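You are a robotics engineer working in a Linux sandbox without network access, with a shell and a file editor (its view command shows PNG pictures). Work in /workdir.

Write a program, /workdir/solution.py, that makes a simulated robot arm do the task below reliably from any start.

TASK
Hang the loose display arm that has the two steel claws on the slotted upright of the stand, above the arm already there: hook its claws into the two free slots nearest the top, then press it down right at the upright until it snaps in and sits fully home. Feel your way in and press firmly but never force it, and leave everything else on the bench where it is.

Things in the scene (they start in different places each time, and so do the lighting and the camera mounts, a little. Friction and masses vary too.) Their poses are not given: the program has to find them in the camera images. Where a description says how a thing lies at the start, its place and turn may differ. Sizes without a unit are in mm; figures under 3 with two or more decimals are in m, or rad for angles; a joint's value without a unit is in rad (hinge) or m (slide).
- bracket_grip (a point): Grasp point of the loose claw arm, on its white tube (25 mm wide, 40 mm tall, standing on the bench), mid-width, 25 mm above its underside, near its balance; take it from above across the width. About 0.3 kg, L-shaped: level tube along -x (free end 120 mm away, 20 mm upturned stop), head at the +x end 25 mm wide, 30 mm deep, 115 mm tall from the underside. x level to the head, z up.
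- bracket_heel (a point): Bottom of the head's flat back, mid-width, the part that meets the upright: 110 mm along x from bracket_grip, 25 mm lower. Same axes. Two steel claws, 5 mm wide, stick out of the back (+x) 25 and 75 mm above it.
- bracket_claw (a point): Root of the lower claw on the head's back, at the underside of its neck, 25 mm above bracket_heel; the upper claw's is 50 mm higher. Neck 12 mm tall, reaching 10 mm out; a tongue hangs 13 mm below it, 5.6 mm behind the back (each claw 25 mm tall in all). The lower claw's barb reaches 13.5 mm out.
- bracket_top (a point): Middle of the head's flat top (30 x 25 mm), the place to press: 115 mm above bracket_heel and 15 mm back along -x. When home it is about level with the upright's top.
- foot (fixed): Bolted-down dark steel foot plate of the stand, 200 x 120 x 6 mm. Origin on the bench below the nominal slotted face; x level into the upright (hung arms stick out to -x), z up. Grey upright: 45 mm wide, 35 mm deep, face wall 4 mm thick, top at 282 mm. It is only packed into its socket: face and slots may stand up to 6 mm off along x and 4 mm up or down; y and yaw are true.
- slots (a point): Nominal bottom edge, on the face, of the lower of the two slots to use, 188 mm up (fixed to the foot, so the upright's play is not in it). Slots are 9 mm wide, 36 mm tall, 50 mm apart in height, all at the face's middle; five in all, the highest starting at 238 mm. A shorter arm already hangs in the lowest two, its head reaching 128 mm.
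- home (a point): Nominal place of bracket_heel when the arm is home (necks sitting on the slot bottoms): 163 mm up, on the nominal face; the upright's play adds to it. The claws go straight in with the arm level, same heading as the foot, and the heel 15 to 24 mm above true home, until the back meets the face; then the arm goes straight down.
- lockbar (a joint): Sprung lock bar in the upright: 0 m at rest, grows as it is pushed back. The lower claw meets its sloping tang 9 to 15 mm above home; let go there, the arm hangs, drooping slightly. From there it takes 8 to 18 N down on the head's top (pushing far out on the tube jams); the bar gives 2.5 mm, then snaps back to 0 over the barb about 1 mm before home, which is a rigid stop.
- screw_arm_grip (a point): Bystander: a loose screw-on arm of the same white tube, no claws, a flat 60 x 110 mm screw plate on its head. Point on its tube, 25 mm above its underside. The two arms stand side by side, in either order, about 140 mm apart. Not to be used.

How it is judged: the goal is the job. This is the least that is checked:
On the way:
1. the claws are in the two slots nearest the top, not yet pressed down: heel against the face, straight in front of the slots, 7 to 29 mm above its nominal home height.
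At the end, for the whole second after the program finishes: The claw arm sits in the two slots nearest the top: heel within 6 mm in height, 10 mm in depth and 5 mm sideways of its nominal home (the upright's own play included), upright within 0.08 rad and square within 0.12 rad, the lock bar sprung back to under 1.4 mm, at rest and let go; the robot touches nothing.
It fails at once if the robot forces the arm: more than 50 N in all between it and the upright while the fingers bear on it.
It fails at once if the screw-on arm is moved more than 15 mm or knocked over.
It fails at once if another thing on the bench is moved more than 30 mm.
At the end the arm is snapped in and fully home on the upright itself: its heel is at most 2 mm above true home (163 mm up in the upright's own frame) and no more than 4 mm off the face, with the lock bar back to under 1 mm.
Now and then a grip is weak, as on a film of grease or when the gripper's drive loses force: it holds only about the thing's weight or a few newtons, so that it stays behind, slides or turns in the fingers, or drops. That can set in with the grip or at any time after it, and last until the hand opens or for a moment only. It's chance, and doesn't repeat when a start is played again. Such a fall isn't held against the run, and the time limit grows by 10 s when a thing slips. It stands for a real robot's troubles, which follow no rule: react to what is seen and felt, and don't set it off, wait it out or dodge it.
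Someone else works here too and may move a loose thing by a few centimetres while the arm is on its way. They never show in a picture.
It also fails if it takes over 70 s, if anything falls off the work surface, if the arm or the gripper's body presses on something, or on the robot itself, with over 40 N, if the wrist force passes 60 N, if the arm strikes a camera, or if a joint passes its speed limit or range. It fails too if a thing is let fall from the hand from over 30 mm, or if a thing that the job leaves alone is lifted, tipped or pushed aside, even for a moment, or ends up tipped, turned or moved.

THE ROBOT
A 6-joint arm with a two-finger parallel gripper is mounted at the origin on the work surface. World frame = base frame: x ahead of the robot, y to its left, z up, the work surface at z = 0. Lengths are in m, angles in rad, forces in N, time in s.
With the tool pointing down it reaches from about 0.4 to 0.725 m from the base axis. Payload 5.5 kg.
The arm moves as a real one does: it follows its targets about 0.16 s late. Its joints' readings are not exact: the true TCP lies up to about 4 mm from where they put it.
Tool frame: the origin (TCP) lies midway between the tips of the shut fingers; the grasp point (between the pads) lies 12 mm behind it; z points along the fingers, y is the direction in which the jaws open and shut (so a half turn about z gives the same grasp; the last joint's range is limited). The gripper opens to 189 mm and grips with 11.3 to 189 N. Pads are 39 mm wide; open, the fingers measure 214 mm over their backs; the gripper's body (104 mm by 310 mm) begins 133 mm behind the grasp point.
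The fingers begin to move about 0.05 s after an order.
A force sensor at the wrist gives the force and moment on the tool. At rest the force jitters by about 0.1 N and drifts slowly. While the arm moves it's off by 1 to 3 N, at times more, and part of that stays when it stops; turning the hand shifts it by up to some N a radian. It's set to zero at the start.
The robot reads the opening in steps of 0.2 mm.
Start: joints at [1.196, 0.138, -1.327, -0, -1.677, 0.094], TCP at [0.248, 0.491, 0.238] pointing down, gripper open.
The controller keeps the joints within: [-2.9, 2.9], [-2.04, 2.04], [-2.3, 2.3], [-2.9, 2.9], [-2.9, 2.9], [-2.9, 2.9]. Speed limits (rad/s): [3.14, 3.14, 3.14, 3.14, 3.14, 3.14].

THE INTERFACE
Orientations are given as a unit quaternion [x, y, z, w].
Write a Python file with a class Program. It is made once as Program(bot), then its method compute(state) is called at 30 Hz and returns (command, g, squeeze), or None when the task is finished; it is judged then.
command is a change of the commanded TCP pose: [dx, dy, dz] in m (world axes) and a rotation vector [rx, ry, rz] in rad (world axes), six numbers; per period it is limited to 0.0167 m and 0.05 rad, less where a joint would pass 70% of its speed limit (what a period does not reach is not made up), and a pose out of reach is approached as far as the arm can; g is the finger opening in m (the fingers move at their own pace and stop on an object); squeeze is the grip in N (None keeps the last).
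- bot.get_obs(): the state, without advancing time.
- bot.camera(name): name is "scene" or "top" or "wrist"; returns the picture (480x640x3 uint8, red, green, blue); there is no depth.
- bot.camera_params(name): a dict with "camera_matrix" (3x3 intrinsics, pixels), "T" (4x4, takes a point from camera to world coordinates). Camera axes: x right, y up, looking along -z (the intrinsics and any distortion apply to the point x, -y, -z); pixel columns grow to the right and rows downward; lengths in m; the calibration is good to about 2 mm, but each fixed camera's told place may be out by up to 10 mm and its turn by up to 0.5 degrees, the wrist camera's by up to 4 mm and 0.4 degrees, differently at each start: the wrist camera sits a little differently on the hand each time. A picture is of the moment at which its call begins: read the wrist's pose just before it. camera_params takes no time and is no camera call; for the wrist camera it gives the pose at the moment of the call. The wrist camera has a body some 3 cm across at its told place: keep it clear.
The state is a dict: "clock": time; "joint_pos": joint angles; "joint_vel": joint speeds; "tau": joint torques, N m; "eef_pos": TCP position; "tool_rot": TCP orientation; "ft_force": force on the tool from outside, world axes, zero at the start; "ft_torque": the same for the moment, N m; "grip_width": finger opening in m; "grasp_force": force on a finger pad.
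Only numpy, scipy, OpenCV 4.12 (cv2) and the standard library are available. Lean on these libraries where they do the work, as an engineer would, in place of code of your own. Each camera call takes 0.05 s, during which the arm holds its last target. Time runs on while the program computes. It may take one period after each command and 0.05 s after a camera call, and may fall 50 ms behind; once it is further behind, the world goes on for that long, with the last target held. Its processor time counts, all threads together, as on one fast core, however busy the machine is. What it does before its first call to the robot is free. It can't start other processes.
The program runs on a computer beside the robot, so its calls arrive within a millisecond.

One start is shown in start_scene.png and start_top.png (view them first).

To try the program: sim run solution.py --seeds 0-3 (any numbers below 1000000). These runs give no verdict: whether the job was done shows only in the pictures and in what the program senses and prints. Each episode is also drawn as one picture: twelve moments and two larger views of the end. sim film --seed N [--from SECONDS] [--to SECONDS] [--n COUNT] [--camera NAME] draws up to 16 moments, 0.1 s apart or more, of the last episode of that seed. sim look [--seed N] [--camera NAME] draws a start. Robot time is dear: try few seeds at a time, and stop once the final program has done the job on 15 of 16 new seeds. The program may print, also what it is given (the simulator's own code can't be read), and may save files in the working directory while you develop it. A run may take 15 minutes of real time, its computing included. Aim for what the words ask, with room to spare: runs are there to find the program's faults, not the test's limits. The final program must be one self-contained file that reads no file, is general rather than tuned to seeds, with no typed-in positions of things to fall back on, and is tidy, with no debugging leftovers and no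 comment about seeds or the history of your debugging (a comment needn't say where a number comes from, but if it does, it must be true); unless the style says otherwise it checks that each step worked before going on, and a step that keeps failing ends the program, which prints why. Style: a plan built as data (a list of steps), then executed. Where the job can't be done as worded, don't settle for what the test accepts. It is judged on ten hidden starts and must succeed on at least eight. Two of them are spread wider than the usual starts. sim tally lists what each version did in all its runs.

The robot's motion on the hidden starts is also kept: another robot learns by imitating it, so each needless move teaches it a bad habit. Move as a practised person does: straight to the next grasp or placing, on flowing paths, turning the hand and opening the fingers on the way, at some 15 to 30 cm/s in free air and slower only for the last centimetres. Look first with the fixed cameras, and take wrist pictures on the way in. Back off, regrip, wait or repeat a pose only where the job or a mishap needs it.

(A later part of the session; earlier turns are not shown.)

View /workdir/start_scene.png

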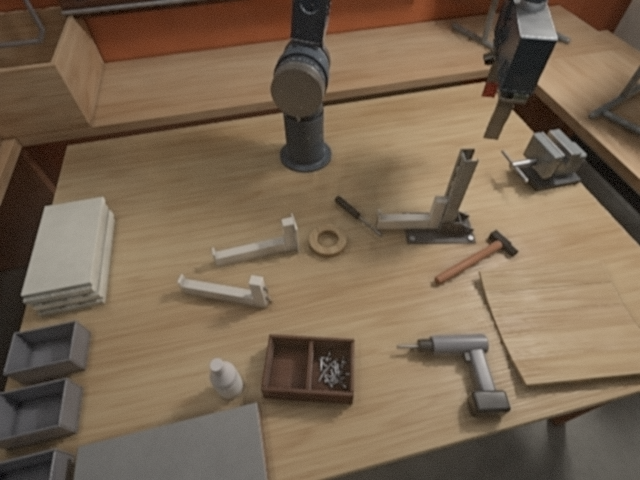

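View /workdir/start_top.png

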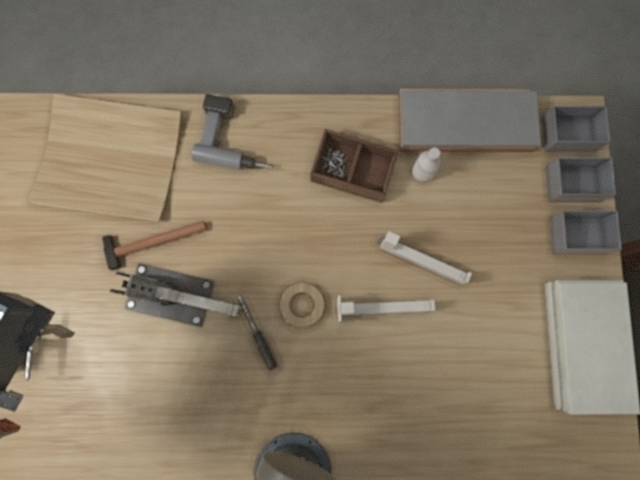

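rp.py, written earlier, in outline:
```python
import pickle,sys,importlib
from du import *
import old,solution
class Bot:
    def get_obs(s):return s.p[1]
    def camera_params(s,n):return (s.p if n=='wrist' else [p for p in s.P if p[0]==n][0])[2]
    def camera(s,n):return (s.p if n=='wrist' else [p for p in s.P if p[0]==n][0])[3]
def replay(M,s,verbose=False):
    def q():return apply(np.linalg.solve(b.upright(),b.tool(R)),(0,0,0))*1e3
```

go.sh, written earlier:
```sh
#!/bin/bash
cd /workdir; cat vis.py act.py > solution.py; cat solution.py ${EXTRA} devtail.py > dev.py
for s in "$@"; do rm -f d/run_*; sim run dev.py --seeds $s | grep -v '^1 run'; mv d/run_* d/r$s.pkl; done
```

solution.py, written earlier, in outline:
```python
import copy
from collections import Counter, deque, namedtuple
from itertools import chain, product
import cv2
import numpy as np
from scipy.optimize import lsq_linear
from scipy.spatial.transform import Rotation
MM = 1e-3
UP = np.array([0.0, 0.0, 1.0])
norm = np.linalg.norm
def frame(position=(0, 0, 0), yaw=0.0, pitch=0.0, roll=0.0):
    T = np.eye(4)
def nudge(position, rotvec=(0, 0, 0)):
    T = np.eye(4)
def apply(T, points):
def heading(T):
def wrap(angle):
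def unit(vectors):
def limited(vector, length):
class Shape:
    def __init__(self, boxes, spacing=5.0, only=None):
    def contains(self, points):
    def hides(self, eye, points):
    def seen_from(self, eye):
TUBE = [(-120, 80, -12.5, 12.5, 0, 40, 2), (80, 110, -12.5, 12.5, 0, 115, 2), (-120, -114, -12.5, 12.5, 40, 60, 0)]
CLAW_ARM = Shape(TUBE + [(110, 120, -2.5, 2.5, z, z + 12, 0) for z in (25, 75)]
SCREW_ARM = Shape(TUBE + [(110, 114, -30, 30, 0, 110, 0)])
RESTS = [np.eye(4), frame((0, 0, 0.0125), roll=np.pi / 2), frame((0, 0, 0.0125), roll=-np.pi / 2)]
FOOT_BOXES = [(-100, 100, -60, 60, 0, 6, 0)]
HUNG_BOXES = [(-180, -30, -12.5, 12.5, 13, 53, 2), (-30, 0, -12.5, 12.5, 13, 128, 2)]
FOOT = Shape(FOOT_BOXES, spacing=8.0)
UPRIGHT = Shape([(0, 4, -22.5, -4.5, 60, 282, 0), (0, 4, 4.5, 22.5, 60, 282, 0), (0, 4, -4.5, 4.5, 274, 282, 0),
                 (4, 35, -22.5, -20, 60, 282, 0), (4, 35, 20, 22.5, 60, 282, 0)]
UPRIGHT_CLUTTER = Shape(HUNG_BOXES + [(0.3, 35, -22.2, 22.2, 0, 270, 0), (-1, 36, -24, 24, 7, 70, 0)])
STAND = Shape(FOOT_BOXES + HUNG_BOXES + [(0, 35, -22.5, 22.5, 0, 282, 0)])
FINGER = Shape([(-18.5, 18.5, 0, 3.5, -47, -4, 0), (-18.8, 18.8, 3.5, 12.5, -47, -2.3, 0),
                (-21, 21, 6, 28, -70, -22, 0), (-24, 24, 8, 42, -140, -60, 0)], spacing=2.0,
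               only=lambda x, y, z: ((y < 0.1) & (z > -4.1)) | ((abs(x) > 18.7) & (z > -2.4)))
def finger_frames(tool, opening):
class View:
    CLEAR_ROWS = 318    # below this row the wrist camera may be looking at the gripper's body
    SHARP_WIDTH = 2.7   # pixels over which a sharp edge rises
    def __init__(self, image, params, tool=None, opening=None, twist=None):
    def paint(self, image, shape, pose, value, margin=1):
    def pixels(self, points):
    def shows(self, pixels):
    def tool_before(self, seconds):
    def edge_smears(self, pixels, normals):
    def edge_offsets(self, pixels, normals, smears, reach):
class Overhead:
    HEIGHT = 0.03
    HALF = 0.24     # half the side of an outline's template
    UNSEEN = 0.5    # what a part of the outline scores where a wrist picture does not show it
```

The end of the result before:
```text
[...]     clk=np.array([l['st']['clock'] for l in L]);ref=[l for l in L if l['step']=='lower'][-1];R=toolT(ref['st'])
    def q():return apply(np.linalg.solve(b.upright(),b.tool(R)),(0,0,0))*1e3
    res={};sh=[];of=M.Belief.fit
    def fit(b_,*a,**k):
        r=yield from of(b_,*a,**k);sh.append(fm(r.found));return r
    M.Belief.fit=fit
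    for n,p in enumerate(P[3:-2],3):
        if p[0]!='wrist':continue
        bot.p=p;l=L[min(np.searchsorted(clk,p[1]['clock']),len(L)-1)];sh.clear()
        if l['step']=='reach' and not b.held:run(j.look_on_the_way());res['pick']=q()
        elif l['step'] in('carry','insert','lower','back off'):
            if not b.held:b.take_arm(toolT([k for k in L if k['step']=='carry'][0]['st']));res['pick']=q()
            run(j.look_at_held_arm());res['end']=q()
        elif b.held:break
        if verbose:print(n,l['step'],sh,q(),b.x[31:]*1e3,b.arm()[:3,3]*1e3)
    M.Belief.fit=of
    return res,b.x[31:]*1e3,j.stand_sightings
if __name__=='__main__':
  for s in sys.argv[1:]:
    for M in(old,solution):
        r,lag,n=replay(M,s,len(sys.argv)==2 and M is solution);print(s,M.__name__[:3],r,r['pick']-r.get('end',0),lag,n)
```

```bash
cd /workdir && cat devtail.py du.py | head -70; cat > ck.py <<'E'
import pickle
from du import *
import solution as M
from rp import Bot
for s in [0,1,2,3,4,5,6,7,8,9,10,100,101,209,210,211,301,302]:
    L,P,F=pickle.load(open(f'd/r{s}.pkl','rb'));bot=Bot();bot.P=P;bot.p=[p for p in P if p[0]=='wrist'][0]
    h=M.Hand(P[0][1]);j=M.Job(bot,h);run(j.survey());b=j.belief;a0=b.arm();f0=b.foot()
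    clk=np.array([l['st']['clock'] for l in L]);first=None
    for p in P[3:-2]:
        if p[0]!='wrist':continue
        bot.p=p;l=L[min(np.searchsorted(clk,p[1]['clock']),len(L)-1)]
        if l['step']!='reach':break
        run(j.look_on_the_way())
        if j.arm_seen and first is None:first=b.arm();df=(b.foot()-f0)[:2,3]
    if first is None:continue
    g=[l for l in L if l['step']=='grip'][0];G=toolT(g['st'])
    at=[l for l in L if l['step']=='reach' and l['st']['eef_pos'][2]<0.043][0]
    print(s,'arm err',((first-a0)[:2,3]*1e3).round(),'foot',(df*1e3).round(),'side err at top',(apply(np.linalg.solve(G,toolT(at['st'])),(0,0,0))[:2]*1e3).round(1),round(at['st']['grip_width']*1e3),'screw in arm',(apply(np.linalg.solve(a0,j.screw_arm),[(0,0,0),(.11,0,0)])[:,:2]*1e3).round().tolist())
E
python3 ck.py
```

```text

import pickle as _pk, os as _os, time as _t
_P=Program
class Program(_P):
    def __init__(s,bot):
        me=s;s.out=open('/workdir/d/run_0','wb')
        class Lst(list):
            def append(l,o):
                list.append(l,0);_pk.dump((l.k,o),me.out);me.out.flush()
        s.L,s.pics,s.fits=Lst(),Lst(),Lst();s.L.k,s.pics.k,s.fits.k=0,1,2
        class B:
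            get_obs=staticmethod(bot.get_obs);camera_params=staticmethod(bot.camera_params)
            def camera(_,n):
                st=bot.get_obs();p=bot.camera_params(n);im=bot.camera(n);me.pics.append((n,st,p,im));return im
        s.bot=B();_P.__init__(s,s.bot)
        of=Belief.__dict__.get('_fit',Belief.fit);Belief._fit=of
        def fit(b,view,parts,*a,**k):
            n=len(me.pics)-1;g=(b.stand_guess,b.arm_guess,b.held)
            r=yield from of(b,view,parts,*a,**k)
            me.fits.append((n,me.hand.clock,r.found,r.x.copy(),g));return r
        Belief.fit=fit
    def compute(s,st):
        try:r=_P.compute(s,st)
        except Exception:
            import traceback;print(traceback.format_exc());r=None
        j=s.job;q=None
        if hasattr(j,'belief'):
            b=j.belief;q=j.in_upright(apply(b.arm(),HEEL)) if b.held else j.in_upright((0,0,0))
            s.L.append(dict(st=st,step=s.step.name if s.step else "end",q=q,f=b.foot()[:3,:3].T@s.hand.force,tgt=s.hand.target.copy(),sent=pose_vector(forward(s.hand.joints)[0],s.hand.target[3]),arm=b.arm(),held=b.held))
        if r is None:
            for n in('scene','wrist'):s.bot.camera(n)
        return r
from solution import *
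np.set_printoptions(precision=2,suppress=True,linewidth=220)
def run(g):
    try:
        while 1:next(g)
    except StopIteration as e:return e.value
def toolT(st):
    T=np.eye(4);T[:3,:3]=Rotation.from_quat(st['tool_rot']).as_matrix();T[:3,3]=st['eef_pos'];return T
def overlay(b,v,im,S=4):
    o=cv2.resize(im[...,::-1],None,fx=S,fy=S,interpolation=2);po=b.layout(v,b.x)
    for n in po:
        for q in v.pixels(apply(po[n],b.visible_edges(v,n,po)[0])):cv2.circle(o,tuple(((q+.5)*S).astype(int)),1,(0,255,0),-1)
    return o
def fm(r):return {k:round(float(x),2) for k,x in r.items()}
0 arm err [-9. -2.] foot [-12.  -7.] side err at top [0.7 0.3] 58 screw in arm [[26.0, -157.0], [-47.0, -239.0]]
1 arm err [ -5. -20.] foot [  7. -16.] side err at top [ 2.  -2.5] 58 screw in arm [[36.0, -176.0], [-38.0, -95.0]]
2 arm err [-14.  -3.] foot [-13.  -7.] side err at top [ 3.2 -4.5] 58 screw in arm [[17.0, 160.0], [117.0, 205.0]]
3 arm err [-8.  5.] foot [-4.  4.] side err at top [ 0.8 -1. ] 58 screw in arm [[198.0, -14.0], [221.0, -122.0]]
4 arm err [ 4. -3.] foot [ 5. -1.] side err at top [-0.3  2.5] 58 screw in arm [[116.0, -154.0], [222.0, -183.0]]
5 arm err [-2. -3.] foot [-1. -2.] side err at top [ 0.6 -0.1] 58 screw in arm [[-246.0, -117.0], [-141.0, -83.0]]
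6 arm err [-2.  4.] foot [5. 1.] side err at top [-1.7  0.3] 58 screw in arm [[117.0, -69.0], [25.0, -129.0]]
7 arm err [-7.  0.] foot [-0. -1.] side err at top [1.4 0.6] 58 screw in arm [[141.0, -85.0], [82.0, -177.0]]
8 arm err [ 5. 22.] foot [-6.  1.] side err at top [-1.8  1.6] 58 screw in arm [[-31.0, 123.0], [74.0, 157.0]]
9 arm err [-14.  -7.] foot [-14. -10.] side err at top [5.7 6.7] 58 screw in arm [[-156.0, 107.0], [-49.0, 130.0]]
10 arm err [-1. -3.] foot [-1. -0.] side err at top [ 1.8 -0.4] 58 screw in arm [[-105.0, -94.0], [-27.0, -171.0]]
100 arm err [-6.  7.] foot [3. 8.] side err at top [-0.8 -0.4] 58 screw in arm [[148.0, 85.0], [248.0, 40.0]]
101 arm err [-2.  0.] foot [2. 2.] side err at top [1.2 1.8] 58 screw in arm [[54.0, -114.0], [-38.0, -174.0]]
209 arm err [-7. 10.] foot [-6. 11.] side err at top [ 1.6 -1.2] 58 screw in arm [[155.0, 44.0], [189.0, -61.0]]
210 arm err [-8. 18.] foot [-4. 13.] side err at top [ 0.7 -0.2] 58 screw in arm [[-96.0, -200.0], [-22.0, -282.0]]
211 arm err [5. 2.] foot [9. 5.] side err at top [-5.   4.7] 58 screw in arm [[-195.0, -205.0], [-201.0, -315.0]]
301 arm err [18. 24.] foot [ 2. 11.] side err at top [-1.2  1.7] 58 screw in arm [[-31.0, 211.0], [74.0, 177.0]]
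302 arm err [-16.   5.] foot [-11.   7.] side err at top [1.1 0.8] 57 screw in arm [[187.0, 20.0], [158.0, -86.0]]
```

```bash
cd /workdir && sim film --seed 401 --from 4.7 --to 6.5 --n 16 --camera wrist; sim film --seed 401 --from 5.0 --to 6.3 --n 4 --camera wrist
```

```text
picture: /workdir/pics/part_22_401.png
picture: /workdir/pics/part_23_401.png
```

View /workdir/pics/part_22_401.png

View /workdir/pics/part_23_401.png

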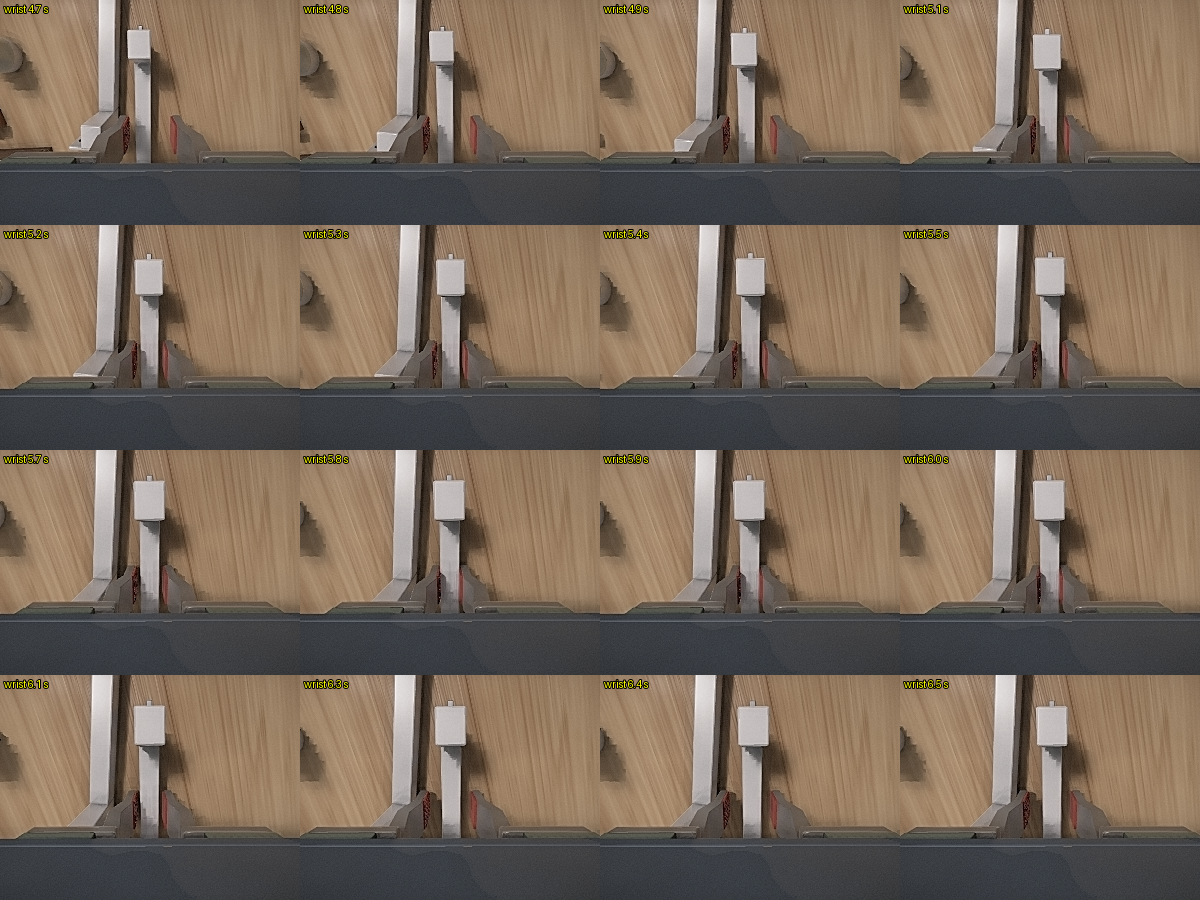

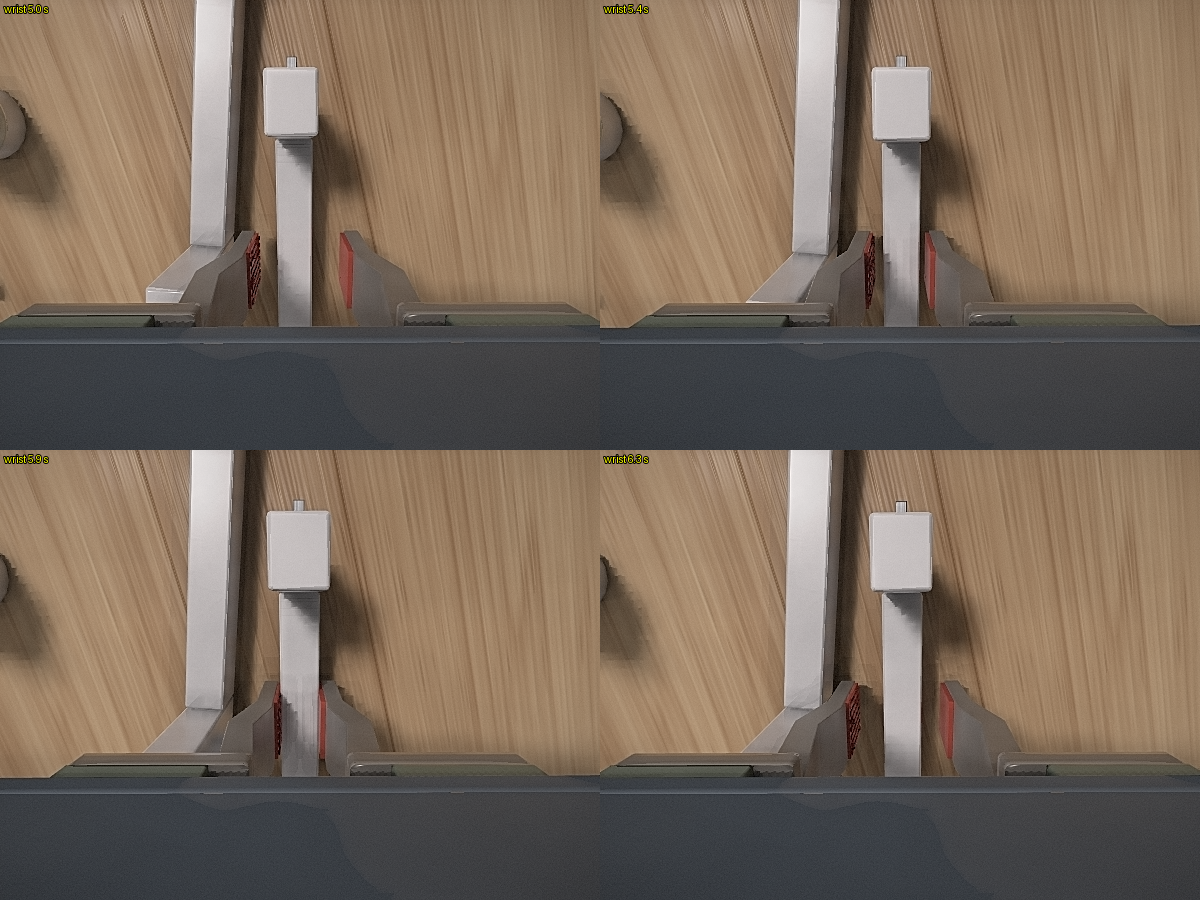

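```bash
cd /workdir && ./go.sh 401; sim tally | tail -1; python3 - <<'E'
import pickle
from du import *
L,P,F=pickle.load(open('d/r401.pkl','rb'))
for l in L:
    st=l['st']
    if 4.2<st['clock']<7.2:print('%.2f'%st['clock'],l['step'],(np.array(st['eef_pos'])*1e3).round(1),round(st['grip_width']*1e3,1),round(st['grasp_force'],1),toolT(st)[:3,:3].T@np.array(st['ft_force']))
E
```

```text
seed 401: ran (17.66 s, 0.24 s of it while the program computed)
  peaks (forces smoothed over 0.04 s; joint_speed as a share of its limit): {'wrist_N': 12.03, 'joint_speed': 0.37}; upsets: ['bracket was moved 19 mm at 4.2 s']
  printed:
    The claw arm is snapped in and home.
seed 401 drawn, picture: /workdir/pics/film_89_401.png
version 27, solution.py as it stands: 16 runs, on seeds 400-415; peak wrist force 17 N, highest fall 1 mm, largest shift of a thing to be left alone 9 mm
4.22 reach [ 544.9 -196.7  188.9] 58.0 0.0 [ 2.76 -0.92 -1.12]
4.26 reach [ 544.7 -201.2  182.6] 58.0 0.0 [ 2.6  -1.48 -3.52]
4.29 reach [ 544.9 -205.4  175.3] 58.0 0.0 [ 2.41 -1.38 -4.7 ]
4.33 reach [ 545.1 -209.5  166.8] 58.0 0.0 [ 2.83 -2.   -2.88]
4.36 reach [ 545.3 -213.2  157.3] 58.0 0.0 [ 2.8 -1.7 -1.5]
4.44 reach [ 545.4 -221.1  132.2] 58.0 0.0 [ 4.31 -2.75  4.39]
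4.47 reach [ 545.1 -223.3  124.1] 58.0 0.0 [ 2.15 -1.4   0.06]
4.51 reach [ 545.1 -225.3  116.3] 58.0 0.0 [ 2.86 -0.92 -1.87]
4.54 reach [ 545.3 -227.3  108.1] 58.0 2.8 [ 3.05 -1.02 -2.81]
4.58 reach [ 545.4 -229.   100.6] 58.0 0.0 [ 2.71 -1.07  2.5 ]
4.61 reach [ 545.3 -230.4   94. ] 58.0 0.0 [ 3.25 -1.25  3.58]
4.69 reach [ 545.5 -233.2   81.4] 58.0 0.2 [ 2.74 -0.87  1.75]
4.72 reach [ 545.7 -234.1   77.5] 58.0 0.3 [ 1.47  0.14 -0.81]
4.76 reach [ 546.2 -235.1   73.5] 58.0 0.3 [ 0.49  0.47 -3.03]
4.79 reach [ 547.1 -236.6   68.8] 58.0 0.3 [ 2.06 -0.96 -1.82]
4.83 reach [ 548.1 -238.2   63.8] 58.0 0.2 [ 0.83 -1.86 -0.61]
4.86 reach [ 549.  -240.1   58.8] 58.0 0.0 [ 2.22 -2.4   0.19]
4.94 reach [ 550.5 -243.8   48.5] 58.0 0.0 [ 3.1  -2.73  2.35]
4.97 reach [ 550.9 -244.8   45.7] 58.0 0.0 [ 1.99 -1.62  1.38]
5.01 reach [ 551.3 -245.7   43.2] 58.0 0.0 [ 1.62 -1.54 -0.59]
5.04 reach [ 551.7 -246.5   40.8] 57.0 0.0 [ 2.34 -1.9   0.47]
5.08 reach [ 552.2 -247.3   38.7] 51.5 0.0 [ 2.24 -1.83  0.34]
5.11 reach [ 552.7 -248.    36.9] 44.4 0.0 [ 2.23 -1.68 -0.15]
5.19 reach [ 553.  -248.7   33.3] 37.4 0.0 [ 1.89 -1.59  0.89]
5.22 reach [ 553.1 -248.8   32.3] 36.7 0.0 [ 1.92 -1.4   0.46]
5.26 reach [ 553.1 -248.9   31.4] 36.4 0.0 [ 2.12 -1.99 -0.34]
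5.29 reach [ 553.2 -249.    30.4] 36.2 0.0 [ 2.15 -1.89 -0.58]
5.33 reach [ 553.3 -249.    29.3] 36.0 0.0 [ 2.04 -1.44 -0.42]
5.36 reach [ 553.3 -249.1   28.1] 36.0 0.0 [ 2.32 -1.34 -0.02]
5.44 reach [ 553.2 -249.1   25.5] 36.0 0.0 [ 2.   -1.8   0.77]
5.47 reach [ 553.2 -249.1   24.7] 36.0 0.0 [ 2.18 -1.68  0.6 ]
5.51 reach [ 553.2 -249.1   24. ] 36.0 0.0 [ 2.15 -1.39 -0.15]
5.54 reach [ 553.2 -249.1   23. ] 36.0 0.0 [ 1.95 -1.62 -0.51]
5.58 reach [ 553.3 -249.1   22. ] 36.0 0.0 [ 1.94 -1.87 -0.15]
5.61 reach [ 553.3 -249.2   20.9] 36.0 0.0 [ 2.31 -1.62 -0.05]
5.69 reach [ 553.2 -249.2   18.4] 36.0 0.0 [ 2.19 -1.72  0.37]
5.72 reach [ 553.1 -249.2   17.6] 36.0 0.0 [ 1.92 -1.53  0.19]
5.76 reach [ 553.2 -249.2   16.8] 36.0 0.0 [ 2.16 -1.85 -0.26]
5.79 reach [ 553.2 -249.3   16. ] 36.0 0.0 [ 1.89 -1.77  0.18]
5.83 grip [ 553.2 -249.3   15.1] 36.0 0.0 [ 2.05 -1.82  0.34]
5.86 grip [ 553.2 -249.3   14.5] 36.0 0.0 [ 2.02 -1.95  0.63]
5.89 grip [ 553.1 -249.3   14. ] 34.9 0.0 [ 1.84 -1.8   0.29]
5.92 grip [ 553.1 -249.3   13.7] 29.6 0.0 [ 1.79 -1.87  0.1 ]
5.96 carry [ 553.1 -249.4   13.6] 24.7 97.9 [ 1.49  1.15 -5.31]
5.99 carry [ 553.1 -249.4   13.6] 24.7 100.0 [ 1.3   0.05 -6.64]
6.08 carry [ 553.1 -249.4   13.6] 24.7 100.0 [ 1.58  0.04 -6.07]
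6.11 carry [ 553.1 -249.4   13.6] 24.7 100.0 [ 1.6  -0.23 -6.27]
6.14 carry [ 553.1 -249.4   13.6] 24.7 100.0 [ 2.07 -3.55 -3.34]
6.17 carry [ 552.1 -249.    13.8] 24.7 100.0 [ 2.07 -5.19  7.24]
6.21 carry [ 549.8 -248.2   15.2] 24.7 100.0 [ 2.22 -0.55 10.27]
6.24 carry [ 548.1 -247.6   18.8] 24.7 100.0 [1.96 1.1  9.54]
6.28 carry [ 547.6 -247.4   24.3] 24.7 100.0 [ 2.12 -0.15  7.14]
6.31 carry [ 547.8 -247.5   31.1] 24.7 100.0 [ 2.59 -1.71  5.47]
6.39 carry [ 548.9 -247.9   49.9] 24.7 100.0 [ 1.91 -1.9  -1.09]
6.42 carry [ 549.3 -248.    56.1] 24.7 100.0 [ 2.   -2.59  2.34]
6.46 carry [ 549.4 -248.1   62.1] 24.7 100.0 [ 2.25 -2.03  6.72]
6.49 carry [ 549.2 -248.    69.1] 24.7 100.0 [ 2.32 -2.32  8.3 ]
6.53 carry [ 549.1 -247.9   77.4] 24.7 100.0 [ 1.69 -1.94  6.31]
6.56 carry [ 549.1 -248.    86.7] 24.7 100.0 [ 1.45 -2.48  4.41]
6.59 carry [ 549.4 -248.1   96.5] 24.7 100.0 [ 1.72 -1.82  3.46]
6.62 carry [ 549.7 -248.2  106.2] 24.7 100.0 [ 1.67 -1.2   2.97]
6.71 carry [ 550.4 -248.5  128.6] 24.7 100.0 [ 1.62 -1.33 -1.64]
6.74 carry [ 550.7 -248.5  135.2] 24.7 100.0 [ 1.64 -1.78  1.52]
6.78 carry [ 550.8 -248.6  141.1] 24.7 100.0 [ 2.25 -1.26  4.45]
6.81 carry [ 550.9 -248.6  147.3] 24.7 100.0 [ 2.39 -0.78  4.8 ]
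6.84 carry [ 551.4 -248.7  153.8] 24.7 100.0 [ 3.5  -0.31  2.27]
6.88 carry [ 552.3 -248.6  159.9] 24.7 100.0 [ 2.39 -0.86  1.89]
6.91 carry [ 553.6 -248.2  165.3] 24.7 100.0 [ 2.21 -1.07 -0.53]
6.94 carry [ 555.1 -247.6  169.5] 24.7 100.0 [ 2.84 -1.49  0.25]
7.03 carry [ 558.6 -245.4  175.8] 24.7 100.0 [ 1.55 -2.53  2.03]
7.06 carry [ 559.7 -244.7  177.2] 24.7 100.0 [ 1.65 -1.44  2.78]
7.09 carry [ 560.8 -243.8  178.3] 24.7 100.0 [ 1.62 -1.28  2.92]
7.12 carry [ 562.1 -242.6  179.4] 24.7 100.0 [ 2.86 -0.93  3.59]
7.16 carry [ 563.7 -241.1  180.4] 24.7 100.0 [ 2.59 -0.44  4.16]
7.19 carry [ 565.5 -239.4  181.4] 24.7 100.0 [ 2.13 -0.84  3.65]
```

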